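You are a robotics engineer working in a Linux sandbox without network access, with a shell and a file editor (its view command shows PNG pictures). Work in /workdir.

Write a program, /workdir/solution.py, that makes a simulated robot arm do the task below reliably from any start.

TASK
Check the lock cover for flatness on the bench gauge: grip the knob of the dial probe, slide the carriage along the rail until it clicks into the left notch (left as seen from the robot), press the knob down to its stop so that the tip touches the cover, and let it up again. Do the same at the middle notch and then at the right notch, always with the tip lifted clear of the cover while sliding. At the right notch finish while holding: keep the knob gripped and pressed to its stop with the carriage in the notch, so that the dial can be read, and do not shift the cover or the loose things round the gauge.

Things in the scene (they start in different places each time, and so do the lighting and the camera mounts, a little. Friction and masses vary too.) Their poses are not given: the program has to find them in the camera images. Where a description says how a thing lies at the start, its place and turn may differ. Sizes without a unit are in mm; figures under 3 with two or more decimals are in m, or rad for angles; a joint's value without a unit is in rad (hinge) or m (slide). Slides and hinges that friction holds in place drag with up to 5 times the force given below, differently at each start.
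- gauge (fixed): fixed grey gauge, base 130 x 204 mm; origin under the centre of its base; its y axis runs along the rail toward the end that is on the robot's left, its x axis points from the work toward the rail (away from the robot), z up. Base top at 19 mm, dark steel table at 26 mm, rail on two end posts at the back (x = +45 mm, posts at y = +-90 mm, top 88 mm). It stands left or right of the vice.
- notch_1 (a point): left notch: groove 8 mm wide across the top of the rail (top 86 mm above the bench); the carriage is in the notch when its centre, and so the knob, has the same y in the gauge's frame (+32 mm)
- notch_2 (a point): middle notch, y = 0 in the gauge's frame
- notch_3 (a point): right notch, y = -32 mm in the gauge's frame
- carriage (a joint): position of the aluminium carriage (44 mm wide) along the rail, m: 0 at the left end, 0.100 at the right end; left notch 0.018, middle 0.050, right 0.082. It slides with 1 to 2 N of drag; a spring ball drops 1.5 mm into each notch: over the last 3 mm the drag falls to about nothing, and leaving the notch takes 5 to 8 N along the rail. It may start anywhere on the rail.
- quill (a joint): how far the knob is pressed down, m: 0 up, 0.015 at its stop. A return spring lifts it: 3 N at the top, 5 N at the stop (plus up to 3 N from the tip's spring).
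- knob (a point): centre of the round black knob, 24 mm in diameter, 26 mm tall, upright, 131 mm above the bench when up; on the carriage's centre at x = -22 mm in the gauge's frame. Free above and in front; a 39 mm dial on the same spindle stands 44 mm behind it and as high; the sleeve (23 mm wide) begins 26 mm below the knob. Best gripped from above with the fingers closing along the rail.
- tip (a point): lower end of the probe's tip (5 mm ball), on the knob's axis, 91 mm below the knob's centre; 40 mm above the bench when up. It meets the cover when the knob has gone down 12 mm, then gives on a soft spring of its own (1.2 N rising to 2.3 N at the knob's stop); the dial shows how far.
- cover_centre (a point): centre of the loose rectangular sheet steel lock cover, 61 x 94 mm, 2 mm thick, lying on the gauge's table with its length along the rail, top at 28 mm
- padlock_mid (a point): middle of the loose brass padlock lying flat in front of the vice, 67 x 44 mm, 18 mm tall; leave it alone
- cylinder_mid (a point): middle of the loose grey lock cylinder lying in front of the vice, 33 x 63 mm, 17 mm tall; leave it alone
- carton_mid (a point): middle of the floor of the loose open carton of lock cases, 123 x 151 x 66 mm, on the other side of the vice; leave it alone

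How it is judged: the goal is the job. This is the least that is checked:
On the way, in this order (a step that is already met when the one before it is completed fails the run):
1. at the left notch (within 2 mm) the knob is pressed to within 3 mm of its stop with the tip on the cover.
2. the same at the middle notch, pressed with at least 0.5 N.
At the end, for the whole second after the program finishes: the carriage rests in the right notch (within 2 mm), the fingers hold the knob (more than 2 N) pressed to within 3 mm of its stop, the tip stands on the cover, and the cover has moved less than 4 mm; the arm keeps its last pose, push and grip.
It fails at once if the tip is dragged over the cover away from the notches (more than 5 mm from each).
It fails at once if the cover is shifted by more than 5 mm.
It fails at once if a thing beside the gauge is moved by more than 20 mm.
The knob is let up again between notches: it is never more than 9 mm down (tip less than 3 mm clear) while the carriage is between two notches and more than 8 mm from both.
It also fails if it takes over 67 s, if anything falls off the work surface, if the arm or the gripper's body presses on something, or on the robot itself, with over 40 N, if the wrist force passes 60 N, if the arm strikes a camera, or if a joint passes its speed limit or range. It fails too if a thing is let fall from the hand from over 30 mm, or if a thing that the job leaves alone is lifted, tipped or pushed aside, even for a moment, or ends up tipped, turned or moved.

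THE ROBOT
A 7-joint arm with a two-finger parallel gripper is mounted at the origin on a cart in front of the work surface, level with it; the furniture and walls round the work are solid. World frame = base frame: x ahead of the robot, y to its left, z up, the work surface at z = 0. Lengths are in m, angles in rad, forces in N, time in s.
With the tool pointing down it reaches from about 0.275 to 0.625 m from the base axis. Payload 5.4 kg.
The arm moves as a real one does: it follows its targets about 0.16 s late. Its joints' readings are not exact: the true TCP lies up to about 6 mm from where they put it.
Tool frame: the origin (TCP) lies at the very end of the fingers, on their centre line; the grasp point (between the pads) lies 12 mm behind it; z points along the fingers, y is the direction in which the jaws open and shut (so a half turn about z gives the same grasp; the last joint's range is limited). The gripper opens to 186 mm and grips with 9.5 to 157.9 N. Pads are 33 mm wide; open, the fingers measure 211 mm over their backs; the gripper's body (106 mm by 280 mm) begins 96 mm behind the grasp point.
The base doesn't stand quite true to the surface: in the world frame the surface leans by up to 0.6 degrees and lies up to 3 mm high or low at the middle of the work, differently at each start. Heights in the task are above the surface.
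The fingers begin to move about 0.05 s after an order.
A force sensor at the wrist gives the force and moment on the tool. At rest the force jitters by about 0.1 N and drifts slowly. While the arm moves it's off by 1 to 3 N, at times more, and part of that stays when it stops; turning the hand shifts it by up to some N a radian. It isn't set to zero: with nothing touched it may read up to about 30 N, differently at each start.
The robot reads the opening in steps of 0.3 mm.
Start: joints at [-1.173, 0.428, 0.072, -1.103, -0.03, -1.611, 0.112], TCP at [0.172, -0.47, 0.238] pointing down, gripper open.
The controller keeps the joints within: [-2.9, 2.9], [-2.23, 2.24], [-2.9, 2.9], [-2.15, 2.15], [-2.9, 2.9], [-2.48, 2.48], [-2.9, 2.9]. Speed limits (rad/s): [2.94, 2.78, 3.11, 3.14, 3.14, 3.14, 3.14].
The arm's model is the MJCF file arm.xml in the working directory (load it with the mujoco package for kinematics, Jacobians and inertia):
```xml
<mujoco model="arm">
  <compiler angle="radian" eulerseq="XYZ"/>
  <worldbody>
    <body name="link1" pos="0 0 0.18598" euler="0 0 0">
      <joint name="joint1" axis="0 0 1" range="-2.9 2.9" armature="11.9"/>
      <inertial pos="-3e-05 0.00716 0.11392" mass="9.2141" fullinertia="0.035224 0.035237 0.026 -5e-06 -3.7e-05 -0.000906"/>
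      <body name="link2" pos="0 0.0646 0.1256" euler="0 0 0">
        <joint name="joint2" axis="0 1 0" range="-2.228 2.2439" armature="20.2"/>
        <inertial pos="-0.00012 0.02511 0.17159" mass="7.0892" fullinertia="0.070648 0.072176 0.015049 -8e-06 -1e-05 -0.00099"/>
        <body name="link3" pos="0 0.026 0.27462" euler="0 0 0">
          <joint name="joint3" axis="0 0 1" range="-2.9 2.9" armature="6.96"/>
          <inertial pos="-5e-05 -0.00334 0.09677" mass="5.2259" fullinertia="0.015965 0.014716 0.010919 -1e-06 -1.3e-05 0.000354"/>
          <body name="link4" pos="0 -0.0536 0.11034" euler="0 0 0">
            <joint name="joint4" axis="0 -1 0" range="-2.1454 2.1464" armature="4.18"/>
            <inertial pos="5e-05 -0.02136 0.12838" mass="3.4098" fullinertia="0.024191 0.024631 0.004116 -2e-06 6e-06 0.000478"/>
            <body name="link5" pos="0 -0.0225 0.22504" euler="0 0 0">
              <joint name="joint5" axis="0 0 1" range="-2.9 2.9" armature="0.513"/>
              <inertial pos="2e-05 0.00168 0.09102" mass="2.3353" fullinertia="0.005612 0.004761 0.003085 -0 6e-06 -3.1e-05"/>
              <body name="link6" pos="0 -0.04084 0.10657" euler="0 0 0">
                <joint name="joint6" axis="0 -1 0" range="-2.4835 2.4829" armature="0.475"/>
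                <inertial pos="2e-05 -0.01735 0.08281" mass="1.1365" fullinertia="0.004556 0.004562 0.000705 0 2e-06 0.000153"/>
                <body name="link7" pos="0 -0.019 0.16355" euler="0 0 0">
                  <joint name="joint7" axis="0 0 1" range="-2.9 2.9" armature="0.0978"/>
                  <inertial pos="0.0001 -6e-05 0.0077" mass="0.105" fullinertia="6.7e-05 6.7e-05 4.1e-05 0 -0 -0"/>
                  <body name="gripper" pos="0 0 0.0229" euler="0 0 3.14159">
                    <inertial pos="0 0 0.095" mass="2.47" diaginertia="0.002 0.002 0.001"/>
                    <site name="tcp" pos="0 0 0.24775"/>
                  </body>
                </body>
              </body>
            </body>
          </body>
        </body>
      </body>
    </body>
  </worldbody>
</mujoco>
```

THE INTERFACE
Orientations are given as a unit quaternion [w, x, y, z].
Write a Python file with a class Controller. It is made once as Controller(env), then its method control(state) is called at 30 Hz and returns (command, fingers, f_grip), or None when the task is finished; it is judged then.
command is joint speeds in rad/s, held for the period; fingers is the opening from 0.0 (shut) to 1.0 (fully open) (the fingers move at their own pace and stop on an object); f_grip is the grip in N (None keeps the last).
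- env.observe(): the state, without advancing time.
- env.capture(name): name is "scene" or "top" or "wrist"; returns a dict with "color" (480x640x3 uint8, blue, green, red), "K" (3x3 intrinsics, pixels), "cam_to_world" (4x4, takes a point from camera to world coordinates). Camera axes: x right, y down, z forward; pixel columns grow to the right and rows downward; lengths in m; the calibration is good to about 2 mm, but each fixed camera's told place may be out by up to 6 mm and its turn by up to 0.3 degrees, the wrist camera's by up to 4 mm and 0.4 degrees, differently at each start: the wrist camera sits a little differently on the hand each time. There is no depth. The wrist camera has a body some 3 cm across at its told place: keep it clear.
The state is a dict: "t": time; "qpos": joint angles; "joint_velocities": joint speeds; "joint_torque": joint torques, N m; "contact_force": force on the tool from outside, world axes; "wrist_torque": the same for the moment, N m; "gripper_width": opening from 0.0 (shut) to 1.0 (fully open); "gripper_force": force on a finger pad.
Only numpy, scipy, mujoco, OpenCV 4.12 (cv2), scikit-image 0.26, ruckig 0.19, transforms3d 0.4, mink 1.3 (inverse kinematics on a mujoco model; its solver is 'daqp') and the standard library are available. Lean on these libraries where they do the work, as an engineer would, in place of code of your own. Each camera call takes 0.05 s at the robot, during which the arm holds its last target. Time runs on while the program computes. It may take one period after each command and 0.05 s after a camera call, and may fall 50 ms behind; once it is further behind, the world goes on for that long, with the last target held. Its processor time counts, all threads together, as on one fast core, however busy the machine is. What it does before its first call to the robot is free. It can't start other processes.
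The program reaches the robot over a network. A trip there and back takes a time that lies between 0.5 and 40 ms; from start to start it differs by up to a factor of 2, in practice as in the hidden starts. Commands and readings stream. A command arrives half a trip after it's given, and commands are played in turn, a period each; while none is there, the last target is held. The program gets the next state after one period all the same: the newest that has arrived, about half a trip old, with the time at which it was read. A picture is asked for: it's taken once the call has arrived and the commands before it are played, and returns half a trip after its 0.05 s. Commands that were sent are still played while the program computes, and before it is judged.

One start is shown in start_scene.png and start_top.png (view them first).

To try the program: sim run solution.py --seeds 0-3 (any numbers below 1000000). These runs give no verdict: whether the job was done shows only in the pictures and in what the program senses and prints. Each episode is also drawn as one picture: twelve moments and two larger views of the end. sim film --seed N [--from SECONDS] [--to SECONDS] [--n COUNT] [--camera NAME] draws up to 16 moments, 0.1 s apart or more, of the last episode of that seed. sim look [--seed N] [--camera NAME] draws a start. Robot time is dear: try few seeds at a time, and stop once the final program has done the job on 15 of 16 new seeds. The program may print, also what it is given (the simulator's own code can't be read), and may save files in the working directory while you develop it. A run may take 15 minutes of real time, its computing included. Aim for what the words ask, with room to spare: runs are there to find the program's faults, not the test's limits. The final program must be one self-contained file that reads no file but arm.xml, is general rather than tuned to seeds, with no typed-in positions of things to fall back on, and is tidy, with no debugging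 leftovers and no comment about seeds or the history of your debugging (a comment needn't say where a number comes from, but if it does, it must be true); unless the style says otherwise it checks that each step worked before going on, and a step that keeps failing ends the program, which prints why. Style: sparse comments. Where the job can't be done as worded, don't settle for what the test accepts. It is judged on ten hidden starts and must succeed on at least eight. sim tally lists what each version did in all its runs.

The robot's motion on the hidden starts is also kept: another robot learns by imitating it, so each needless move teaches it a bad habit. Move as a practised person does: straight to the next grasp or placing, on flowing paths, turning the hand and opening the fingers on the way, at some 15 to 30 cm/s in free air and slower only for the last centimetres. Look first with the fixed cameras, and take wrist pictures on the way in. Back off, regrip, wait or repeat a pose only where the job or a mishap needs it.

View /workdir/start_scene.png

View /workdir/start_top.png

```bash
cd /workdir; ls -la; cat arm.xml | head -5; sim --help; nproc
```

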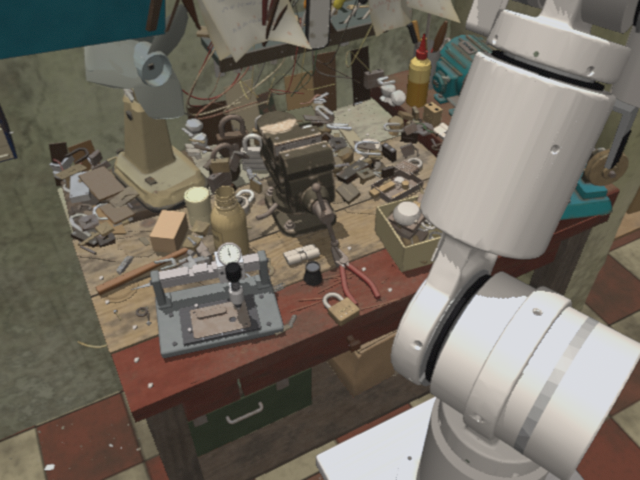

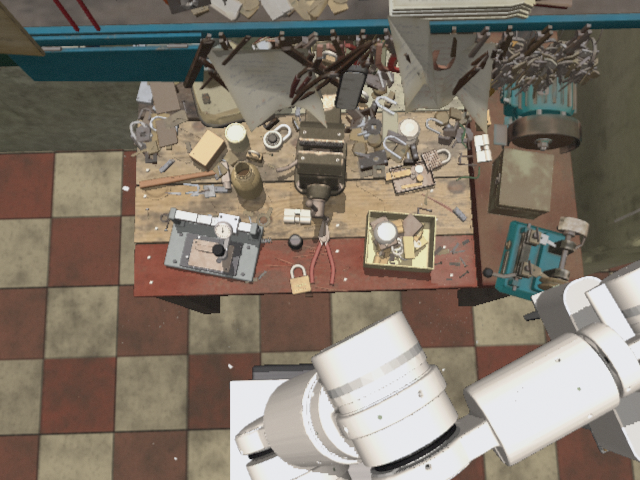

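```text
total 900
drwxr-xr-x  3 agent agent   4096 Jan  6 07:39 .
drwxr-xr-x 23 root  root    4096 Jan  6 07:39 ..
-rw-r--r--  1 agent agent   2425 Jan  1  1970 arm.xml
drwxr-xr-x  2 agent agent   4096 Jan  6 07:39 pics
-rw-r--r--  1 agent agent 418787 Jan  1  1970 start_scene.png
-rw-r--r--  1 agent agent 480138 Jan  1  1970 start_top.png
<mujoco model="arm">
  <compiler angle="radian" eulerseq="XYZ"/>
  <worldbody>
    <body name="link1" pos="0 0 0.18598" euler="0 0 0">
      <joint name="joint1" axis="0 0 1" range="-2.9 2.9" armature="11.9"/>
usage: sim [-h] {run,look,film,tally} ...

positional arguments:
  {run,look,film,tally}

options:
  -h, --help            show this help message and exit
4
```

```bash
cd /workdir; for c in run look film tally; do sim $c --help; done; for s in 1 2 3 4 5 6; do sim look --seed $s --camera top; sim look --seed $s --camera scene; done; sim look --seed 1 --camera wrist; ls pics; python -c "import matplotlib; print('mpl')"
```

```text
usage: sim run [-h] [--seeds SEEDS] [--film] program

positional arguments:
  program

options:
  -h, --help     show this help message and exit
  --seeds SEEDS
  --film
usage: sim look [-h] [--seed SEED] [--camera CAMERA]

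options:
  -h, --help       show this help message and exit
  --seed SEED
  --camera CAMERA
usage: sim film [-h] [--seed SEED] [--from START] [--to STOP] [--n N]
                [--camera CAMERA]

options:
  -h, --help       show this help message and exit
  --seed SEED
  --from START
  --to STOP
  --n N
  --camera CAMERA
usage: sim tally [-h] [program]

positional arguments:
  program

options:
  -h, --help  show this help message and exit
picture: /workdir/pics/look_1.png
picture: /workdir/pics/look_2.png
picture: /workdir/pics/look_3.png
picture: /workdir/pics/look_4.png
picture: /workdir/pics/look_5.png
picture: /workdir/pics/look_6.png
picture: /workdir/pics/look_7.png
picture: /workdir/pics/look_8.png
picture: /workdir/pics/look_9.png
picture: /workdir/pics/look_10.png
picture: /workdir/pics/look_11.png
picture: /workdir/pics/look_12.png
picture: /workdir/pics/look_13.png
look_1.png
look_10.png
look_11.png
look_12.png
look_13.png
look_2.png
look_3.png
look_4.png
look_5.png
look_6.png
look_7.png
look_8.png
look_9.png
Traceback (most recent call last):
  File "<string>", line 1, in <module>
    import matplotlib; print('mpl')
    ^^^^^^^^^^^^^^^^^
ModuleNotFoundError: No module named 'matplotlib'
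```

```bash
cd /workdir; python -c "
import cv2,numpy as np
im=[cv2.imread(f'pics/look_{i}.png') for i in range(1,14)]
print([i.shape for i in im])
cv2.imwrite('a.png',np.vstack([np.hstack(im[0:6:2]),np.hstack(im[6:12:2])]))
cv2.imwrite('b.png',np.vstack([np.hstack(im[1:6:2]),np.hstack(im[7:12:2])]))
"
```

View /workdir/a.png

View /workdir/b.png

View /workdir/pics/look_13.png

```text
[(480, 640, 3), (480, 640, 3), (480, 640, 3), (480, 640, 3), (480, 640, 3), (480, 640, 3), (480, 640, 3), (480, 640, 3), (480, 640, 3), (480, 640, 3), (480, 640, 3), (480, 640, 3), (480, 640, 3)]
```

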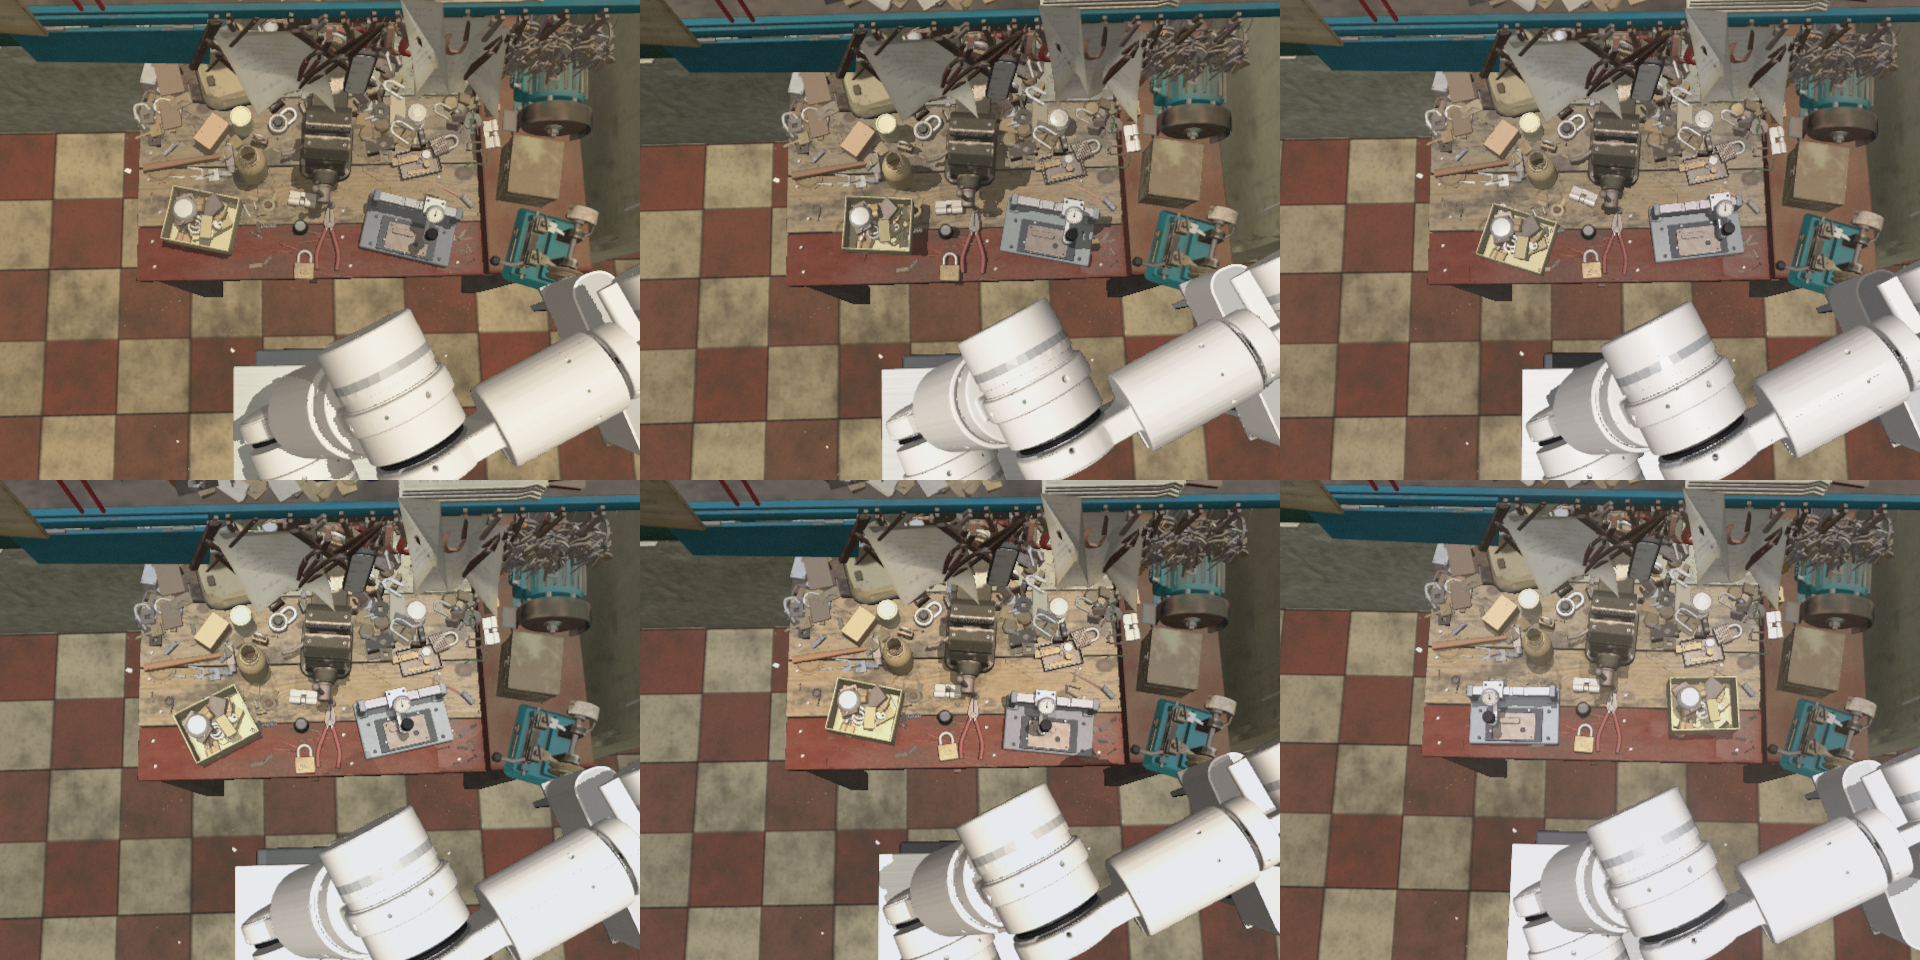

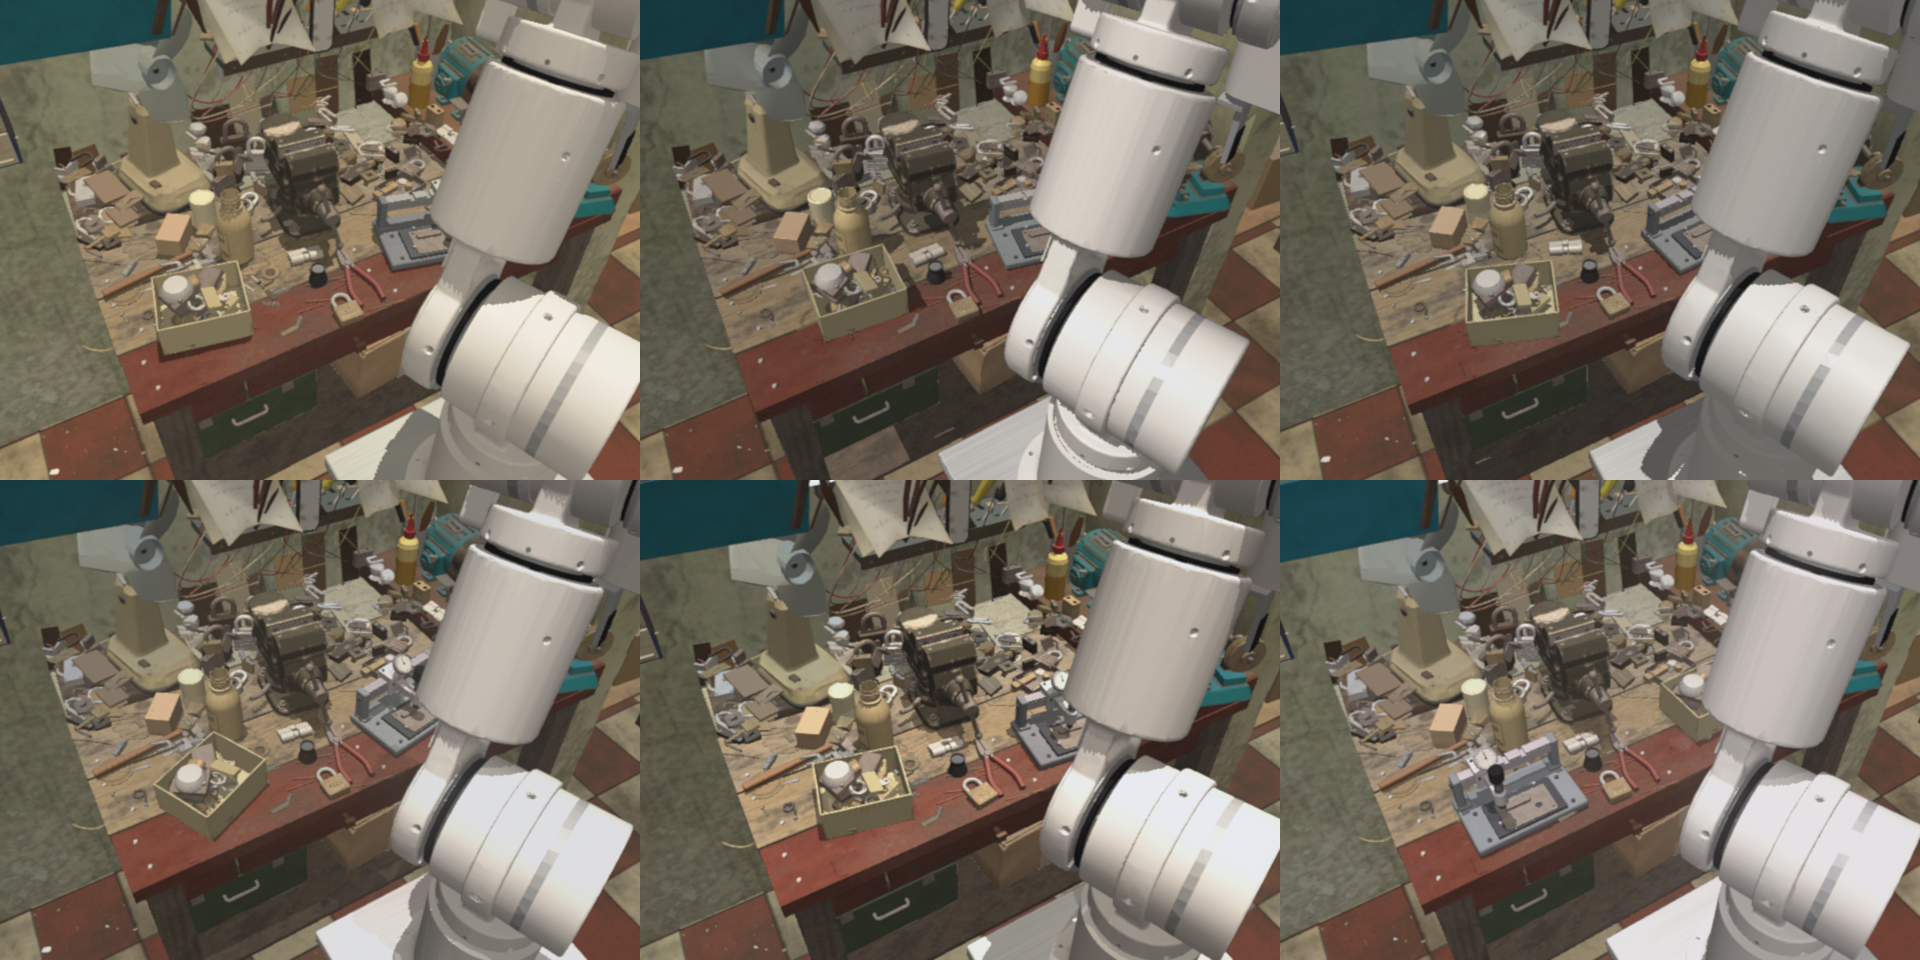

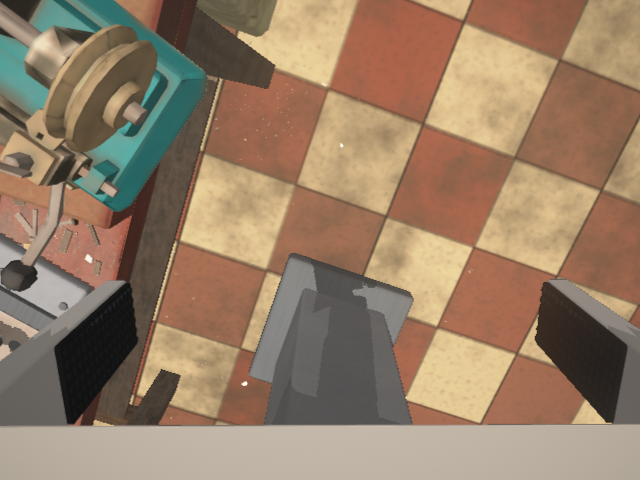

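```bash
cd /workdir; mkdir -p d; cat > grab.py <<'E'
import numpy as np, pickle, glob, mujoco
class Controller:
    def __init__(s, env):
        st=env.observe()
        d={n:env.capture(n) for n in ("top","scene","wrist")}; d['st']=st
        import time
        pickle.dump(d,open(f"d/g_{time.time():.3f}.pkl","wb"))
        np.set_printoptions(precision=4,suppress=True)
        m=mujoco.MjModel.from_xml_path("arm.xml"); D=mujoco.MjData(m); D.qpos[:]=st['qpos']; mujoco.mj_kinematics(m,D)
        T=np.eye(4);T[:3,:3]=D.site_xmat[0].reshape(3,3);T[:3,3]=D.site_xpos[0]
        print(st);print(T)
        for n in ("top","scene","wrist"): print(n,d[n]['K'],d[n]['cam_to_world'],sep='\n')
        print(np.linalg.inv(T)@d['wrist']['cam_to_world'])
    def control(s,st): return None
E
sim run grab.py --seeds 0-1; ls d
```

```text
seed 0: ran (1.56 s)
  peaks (forces smoothed over 0.04 s; joint_speed as a share of its limit): {'wrist_N': 0.06, 'joint_speed': 0.0}
  printed:
    {'t': 0.0, 'qpos': array([-1.1728,  0.429 ,  0.0726, -1.1041, -0.03  , -1.6107,  0.1119]), 'joint_velocities': array([-0.0033, -0.0013, -0.0024, -0.0005,  0.0017,  0.0056,  0.0008]), 'joint_torque': array([ -0.1733, -51.6395,  -3.3012,  23.5317,  -2.685 ,   0.0038,
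             0.015 ]), 'contact_force': array([  5.1924,  10.1273, -16.9726]), 'wrist_torque': array([ 0.3315, -0.0175,  0.0881]), 'gripper_force': 0.0, 'gripper_width': 0.999543648663159}
    [[ 0.3438 -0.939  -0.0004  0.1718]
     [-0.939  -0.3438  0.0012 -0.4692]
     [-0.0013 -0.0001 -1.      0.238 ]
     [ 0.      0.      0.      1.    ]]
    top
    [[621.3356   0.     318.7302]
     [  0.     621.3356 231.858 ]
     [  0.       0.       1.    ]]
    [[ 0.0026 -0.9827  0.1853  0.2132]
     [-1.     -0.002   0.0036 -0.0145]
     [-0.0032 -0.1853 -0.9827  1.3966]
     [ 0.      0.      0.      1.    ]]
    scene
    [[622.7021   0.     324.2177]
     [  0.     622.7021 235.4192]
     [  0.       0.       1.    ]]
    [[-0.5114 -0.5909  0.624  -0.2458]
     [-0.859   0.3734 -0.3504  0.3351]
     [-0.0259 -0.7152 -0.6985  0.8508]
     [ 0.      0.      0.      1.    ]]
    wrist
    [[482.6404   0.     325.1441]
     [  0.     482.6404 242.3511]
     [  0.       0.       1.    ]]
    [[-0.9391 -0.3297 -0.0965  0.2105]
     [-0.3436  0.9012  0.2643 -0.5516]
     [-0.0002  0.2814 -0.9596  0.4463]
     [ 0.      0.      0.      1.    ]]
    [[-0.0002 -0.9599 -0.2802  0.0904]
     [ 1.     -0.0002 -0.0002 -0.008 ]
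     [ 0.0001 -0.2802  0.9599 -0.2085]
     [ 0.      0.      0.      1.    ]]
seed 1: ran (1.54 s)
  peaks (forces smoothed over 0.04 s; joint_speed as a share of its limit): {'wrist_N': 0.05, 'joint_speed': 0.0}
  printed:
    {'t': 0.0, 'qpos': array([-1.1728,  0.429 ,  0.0726, -1.1041, -0.03  , -1.6107,  0.1119]), 'joint_velocities': array([-0.003 , -0.    ,  0.0035,  0.0028,  0.0019,  0.0025,  0.0013]), 'joint_torque': array([  0.3718, -51.7553,  -3.067 ,  23.5331,  -2.0605,  -0.003 ,
             0.0148]), 'contact_force': array([ 1.5489, -9.5495, -4.3738]), 'wrist_torque': array([ 0.0291, -0.0164,  0.0214]), 'gripper_force': 0.0, 'gripper_width': 0.999543648663159}
    [[ 0.3438 -0.9391 -0.0004  0.1718]
     [-0.9391 -0.3438  0.0012 -0.4693]
     [-0.0013 -0.0001 -1.      0.238 ]
     [ 0.      0.      0.      1.    ]]
    top
    [[621.3356   0.     318.7302]
     [  0.     621.3356 231.858 ]
     [  0.       0.       1.    ]]
    [[-0.019  -0.988   0.1531  0.2242]
     [-0.9998  0.0181 -0.0072 -0.0166]
     [ 0.0044 -0.1532 -0.9882  1.391 ]
     [ 0.      0.      0.      1.    ]]
    scene
    [[622.7021   0.     324.2177]
     [  0.     622.7021 235.4192]
     [  0.       0.       1.    ]]
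    [[-0.4707 -0.6145  0.6331 -0.2227]
     [-0.8823  0.3283 -0.3373  0.3587]
     [-0.0005 -0.7174 -0.6967  0.8539]
     [ 0.      0.      0.      1.    ]]
    wrist
    [[482.6404   0.     325.1441]
     [  0.     482.6404 242.3511]
     [  0.       0.       1.    ]]
    [[-0.9391 -0.3297 -0.0965  0.2105]
     [-0.3435  0.9012  0.2643 -0.5516]
     [-0.0002  0.2814 -0.9596  0.4463]
     [ 0.      0.      0.      1.    ]]
    [[-0.0002 -0.9599 -0.2802  0.0904]
     [ 1.     -0.0002 -0.0002 -0.008 ]
     [ 0.0001 -0.2802  0.9599 -0.2085]
     [ 0.      0.      0.      1.    ]]
2 run
g_1799221231.787.pkl
g_1799221233.046.pkl
```

```bash
cd /workdir; cat > v1.py <<'E'
import cv2,numpy as np,pickle,glob
out=[]
for f in sorted(glob.glob('d/g_*')):
    d=pickle.load(open(f,'rb'))['top']
    K,T=d['K'],d['cam_to_world'];Ti=np.linalg.inv(T)
    x,y=np.meshgrid(np.arange(.65,.25,-.0005),np.arange(.45,-.45,-.0005),indexing='ij')
    P=np.stack([x,y,0*x+.019],-1)@Ti[:3,:3].T+Ti[:3,3];u=P@K.T;u=(u[...,:2]/u[...,2:]).astype('f4')
    out.append(cv2.remap(d['color'],u[...,0],u[...,1],cv2.INTER_CUBIC))
cv2.imwrite('a.png',np.vstack(out))
E
python v1.py
```

View /workdir/a.png

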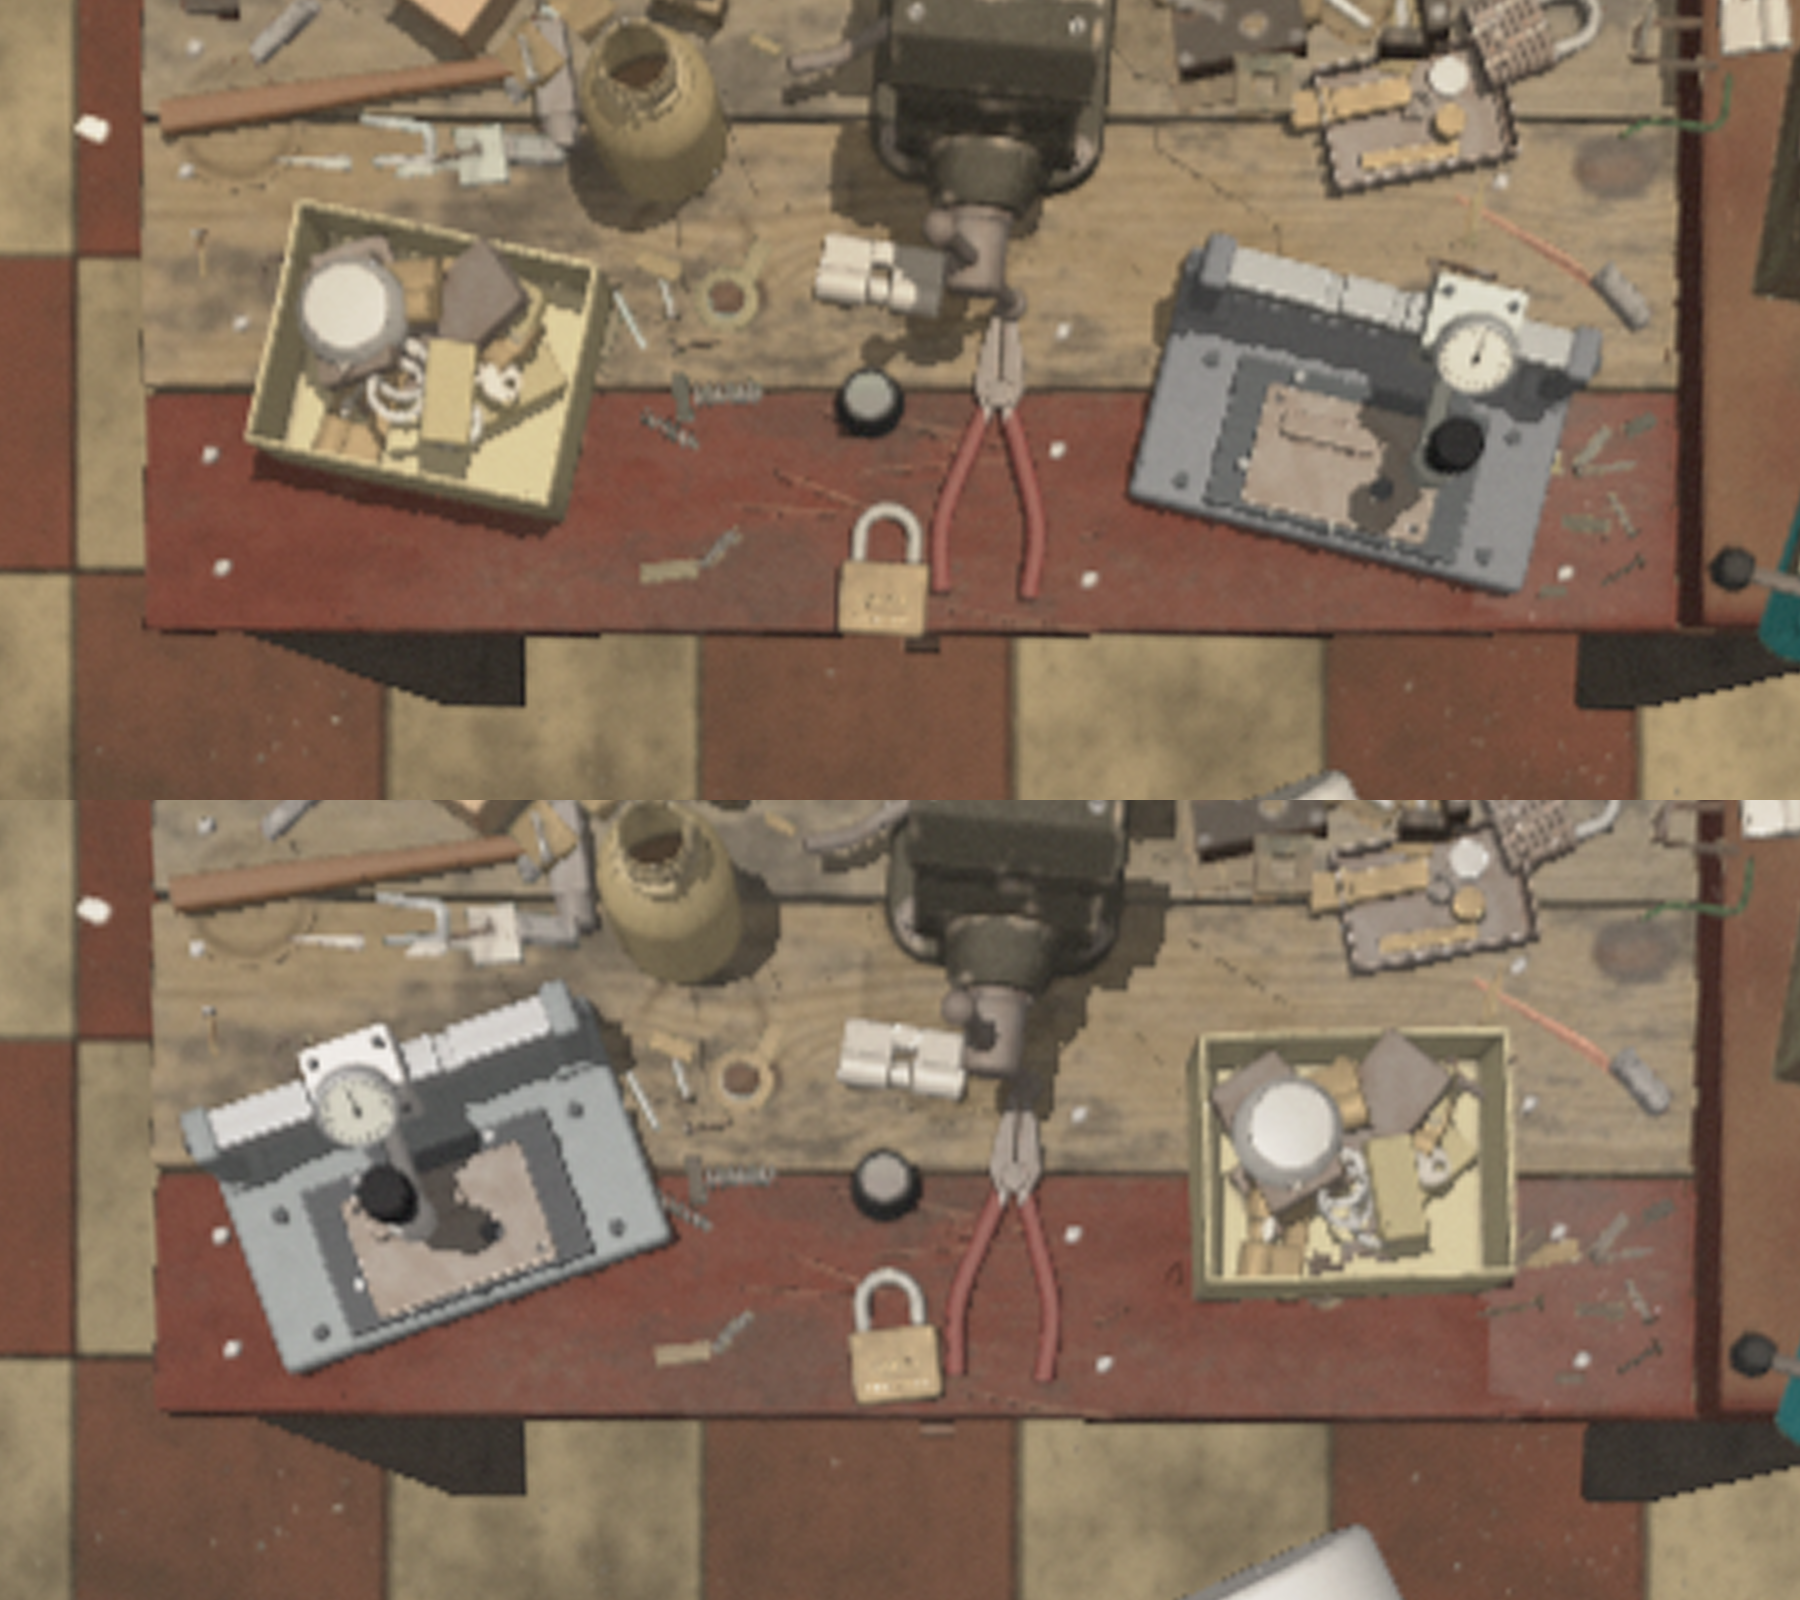

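```bash
cd /workdir; cat > coarse.py <<'E'
import cv2, numpy as np
def rot(a):
    c,s=np.cos(a),np.sin(a); return np.array([[c,-s,0],[s,c,0],[0,0,1.]])
def project(shot,P):
    T=shot['cam_to_world']; u=((P-T[:3,3])@T[:3,:3])@shot['K'].T
    return u[...,:2]/u[...,2:]
def sample(img,uv):
    uv=uv.astype('f4'); return cv2.remap(img,uv[...,0],uv[...,1],cv2.INTER_LINEAR,borderMode=cv2.BORDER_REPLICATE)
def find_gauge(shot):
    step=.003
    xs,ys=np.arange(.2,.75,step),np.arange(-.5,.5,step)
    X,Y=np.meshgrid(xs,ys,indexing='ij')
    im=sample(shot['color'],project(shot,np.stack([X,Y,0*X+.019],-1))).astype('f4')
    b,g,r=cv2.split(im)
    cool=(b-r)/(b+r+10)
    grey=np.clip((cool+.09)/.07,0,1)*(cool<.2)
    k=np.arange(-48,49)*step; U,V=np.meshgrid(k,k,indexing='ij')
    best=(-9,)
    for a in np.radians(np.arange(-45,46,3)):
        u,v=U*np.cos(a)+V*np.sin(a),-U*np.sin(a)+V*np.cos(a)
        out=np.maximum(abs(u)-.065,abs(v)-.102)
        ins=(out<0)&~((abs(u+.015)<.035)&(abs(v)<.05)); ring=(out>0)&(out<.015)&(u<.04)
        s=cv2.filter2D(grey.astype('f4'),-1,(ins/ins.sum()-ring/ring.sum()).astype('f4'),borderType=cv2.BORDER_CONSTANT)
        i,j=np.unravel_index(s.argmax(),s.shape)
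        if s[i,j]>best[0]: best=(s[i,j],xs[i],ys[j],a)
    _,x,y,a=best
    cs=np.arange(-.056,.0561,.001); t=np.linspace(0,2*np.pi,16,endpoint=False)
    disc=lambda R:np.concatenate([np.stack([q*np.cos(t),q*np.sin(t),0*t],1) for q in (R*.4,R*.7,R)])
    gray=cv2.cvtColor(shot['color'],cv2.COLOR_BGR2GRAY).astype('f4')
    def look(x0,z,R):
        P=np.stack([0*cs+x0,cs,0*cs+z],1)[:,None]+disc(R)
        return sample(gray,project(shot,P@rot(a).T+[x,y,0])).mean(1)
    sc=look(.022,.14,.015)-2*look(-.022,.140,.011)
    return best,cs[sc.argmax()],sc.max(),grey
E
cat > t1.py <<'E'
from coarse import *
import pickle,glob,time
for f in sorted(glob.glob('d/g_*')):
    d=pickle.load(open(f,'rb'))['top'];t=time.time();print(find_gauge(d)[:3],time.time()-t)
E
python t1.py
cat > probe.py <<'E'
import numpy as np, pickle, mujoco, mink, time
from ruckig import Ruckig, InputParameter, OutputParameter, Result
exec(open('/workdir/coarse.py').read())
DT=1/30
class Controller:
    def __init__(s, env):
        s.env=env
        s.m=mujoco.MjModel.from_xml_path("arm.xml"); s.c=mink.Configuration(s.m)
        s.task=mink.FrameTask('tcp','site',1.,.5); s.post=mink.PostureTask(s.m,1e-3)
        s.st=env.observe(); s.c.update(s.st['qpos']); s.post.set_target(s.st['qpos'])
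        s.log=[];s.shots=[]; s.w=1.;s.g=s.run(); s.tag=''
    def step(s,p):
        q=s.c.q.copy()
        R=rot(p[3])@np.diag([1.,-1,-1])
        s.task.set_target(mink.SE3.from_rotation_and_translation(mink.SO3.from_matrix(R),np.array(p[:3])))
        for i in range(2): s.c.integrate_inplace(mink.solve_ik(s.c,[s.task,s.post],DT,'daqp',1e-4),DT)
        s.p=np.array(p); s.log.append(dict(s.st,p=s.p,q=s.c.q.copy(),tag=s.tag))
        return (s.c.q-q)/DT,s.w,30.
    def snap(s,n='wrist'):
        d=s.env.capture(n); d['tag']=s.tag; d['name']=n; d['i']=len(s.log); d['st']=s.env.observe(); s.shots.append(d); return d
    def move(s,p,T,snaps=()):
        p0=s.p.copy(); n=int(T*30)
        for i in range(1,n+1):
            u=i/n; yield s.step(p0+(np.array(p)-p0)*(10*u**3-15*u**4+6*u**5))
            if i in snaps: s.snap()
    def run(s):
        top=s.snap('top'); s.snap('scene'); s.snap()
        (sc,x,y,a),c,_,_=find_gauge(top); print(sc,x,y,a,c)
        T=s.c.get_transform_frame_to_world('tcp','site').as_matrix()
        s.p=np.r_[T[:3,3],np.arctan2(T[1,0],T[0,0])]
        k=rot(a)@[-.022,c,0]+[x,y,0]
        s.w=.06/.186
        yield from s.move([k[0],k[1],.24,a],3.5,(70,85))
        yield from s.move(s.p,.5); s.snap(); s.snap('scene')
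        yield from s.move([k[0],k[1],.20,a],.8);yield from s.move(s.p,.5); s.snap()
        yield from s.move([k[0],k[1],.16,a],.8);yield from s.move(s.p,.5); s.snap(); s.snap('scene')
        pickle.dump((s.log,s.shots,(x,y,a,c)),open(f"d/p_{x:.3f}_{y:.3f}.pkl","wb"))
    def control(s,st):
        s.st=st; return next(s.g,None)
E
sim run probe.py --seeds 0-1; ls d pics
```

```text
((np.float32(0.85961354), np.float64(0.4400000000000002), np.float64(-0.22699999999999976), np.float64(-0.2617993877991494)), np.float64(-0.03399999999999998), np.float32(104.97137)) 0.10070276260375977
((np.float32(0.90752727), np.float64(0.45500000000000024), np.float64(0.23200000000000065), np.float64(0.3665191429188092)), np.float64(0.009000000000000057), np.float32(91.00135)) 0.10271120071411133
seed 0: ran (8.84 s, 0.09 s of it while the program computed)
  peaks (forces smoothed over 0.04 s; joint_speed as a share of its limit): {'wrist_N': 3.98, 'joint_speed': 0.21}
  printed:
    0.90752727 0.45500000000000024 0.23200000000000065 0.3665191429188092 0.009000000000000057
seed 1: ran (8.79 s, 0.07 s of it while the program computed)
  peaks (forces smoothed over 0.04 s; joint_speed as a share of its limit): {'wrist_N': 1.85, 'joint_speed': 0.08}
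  printed:
    0.85961354 0.4400000000000002 -0.22699999999999976 -0.2617993877991494 -0.03399999999999998
seed 0 drawn, picture: /workdir/pics/film_4_0.png
seed 1 drawn, picture: /workdir/pics/film_4_1.png
2 run
d:
g_1799221231.787.pkl
g_1799221233.046.pkl
p_0.440_-0.227.pkl
p_0.455_0.232.pkl

pics:
film_4_0.png
film_4_1.png
look_1.png
look_10.png
look_11.png
look_12.png
look_13.png
look_2.png
look_3.png
look_4.png
look_5.png
look_6.png
look_7.png
look_8.png
look_9.png
```

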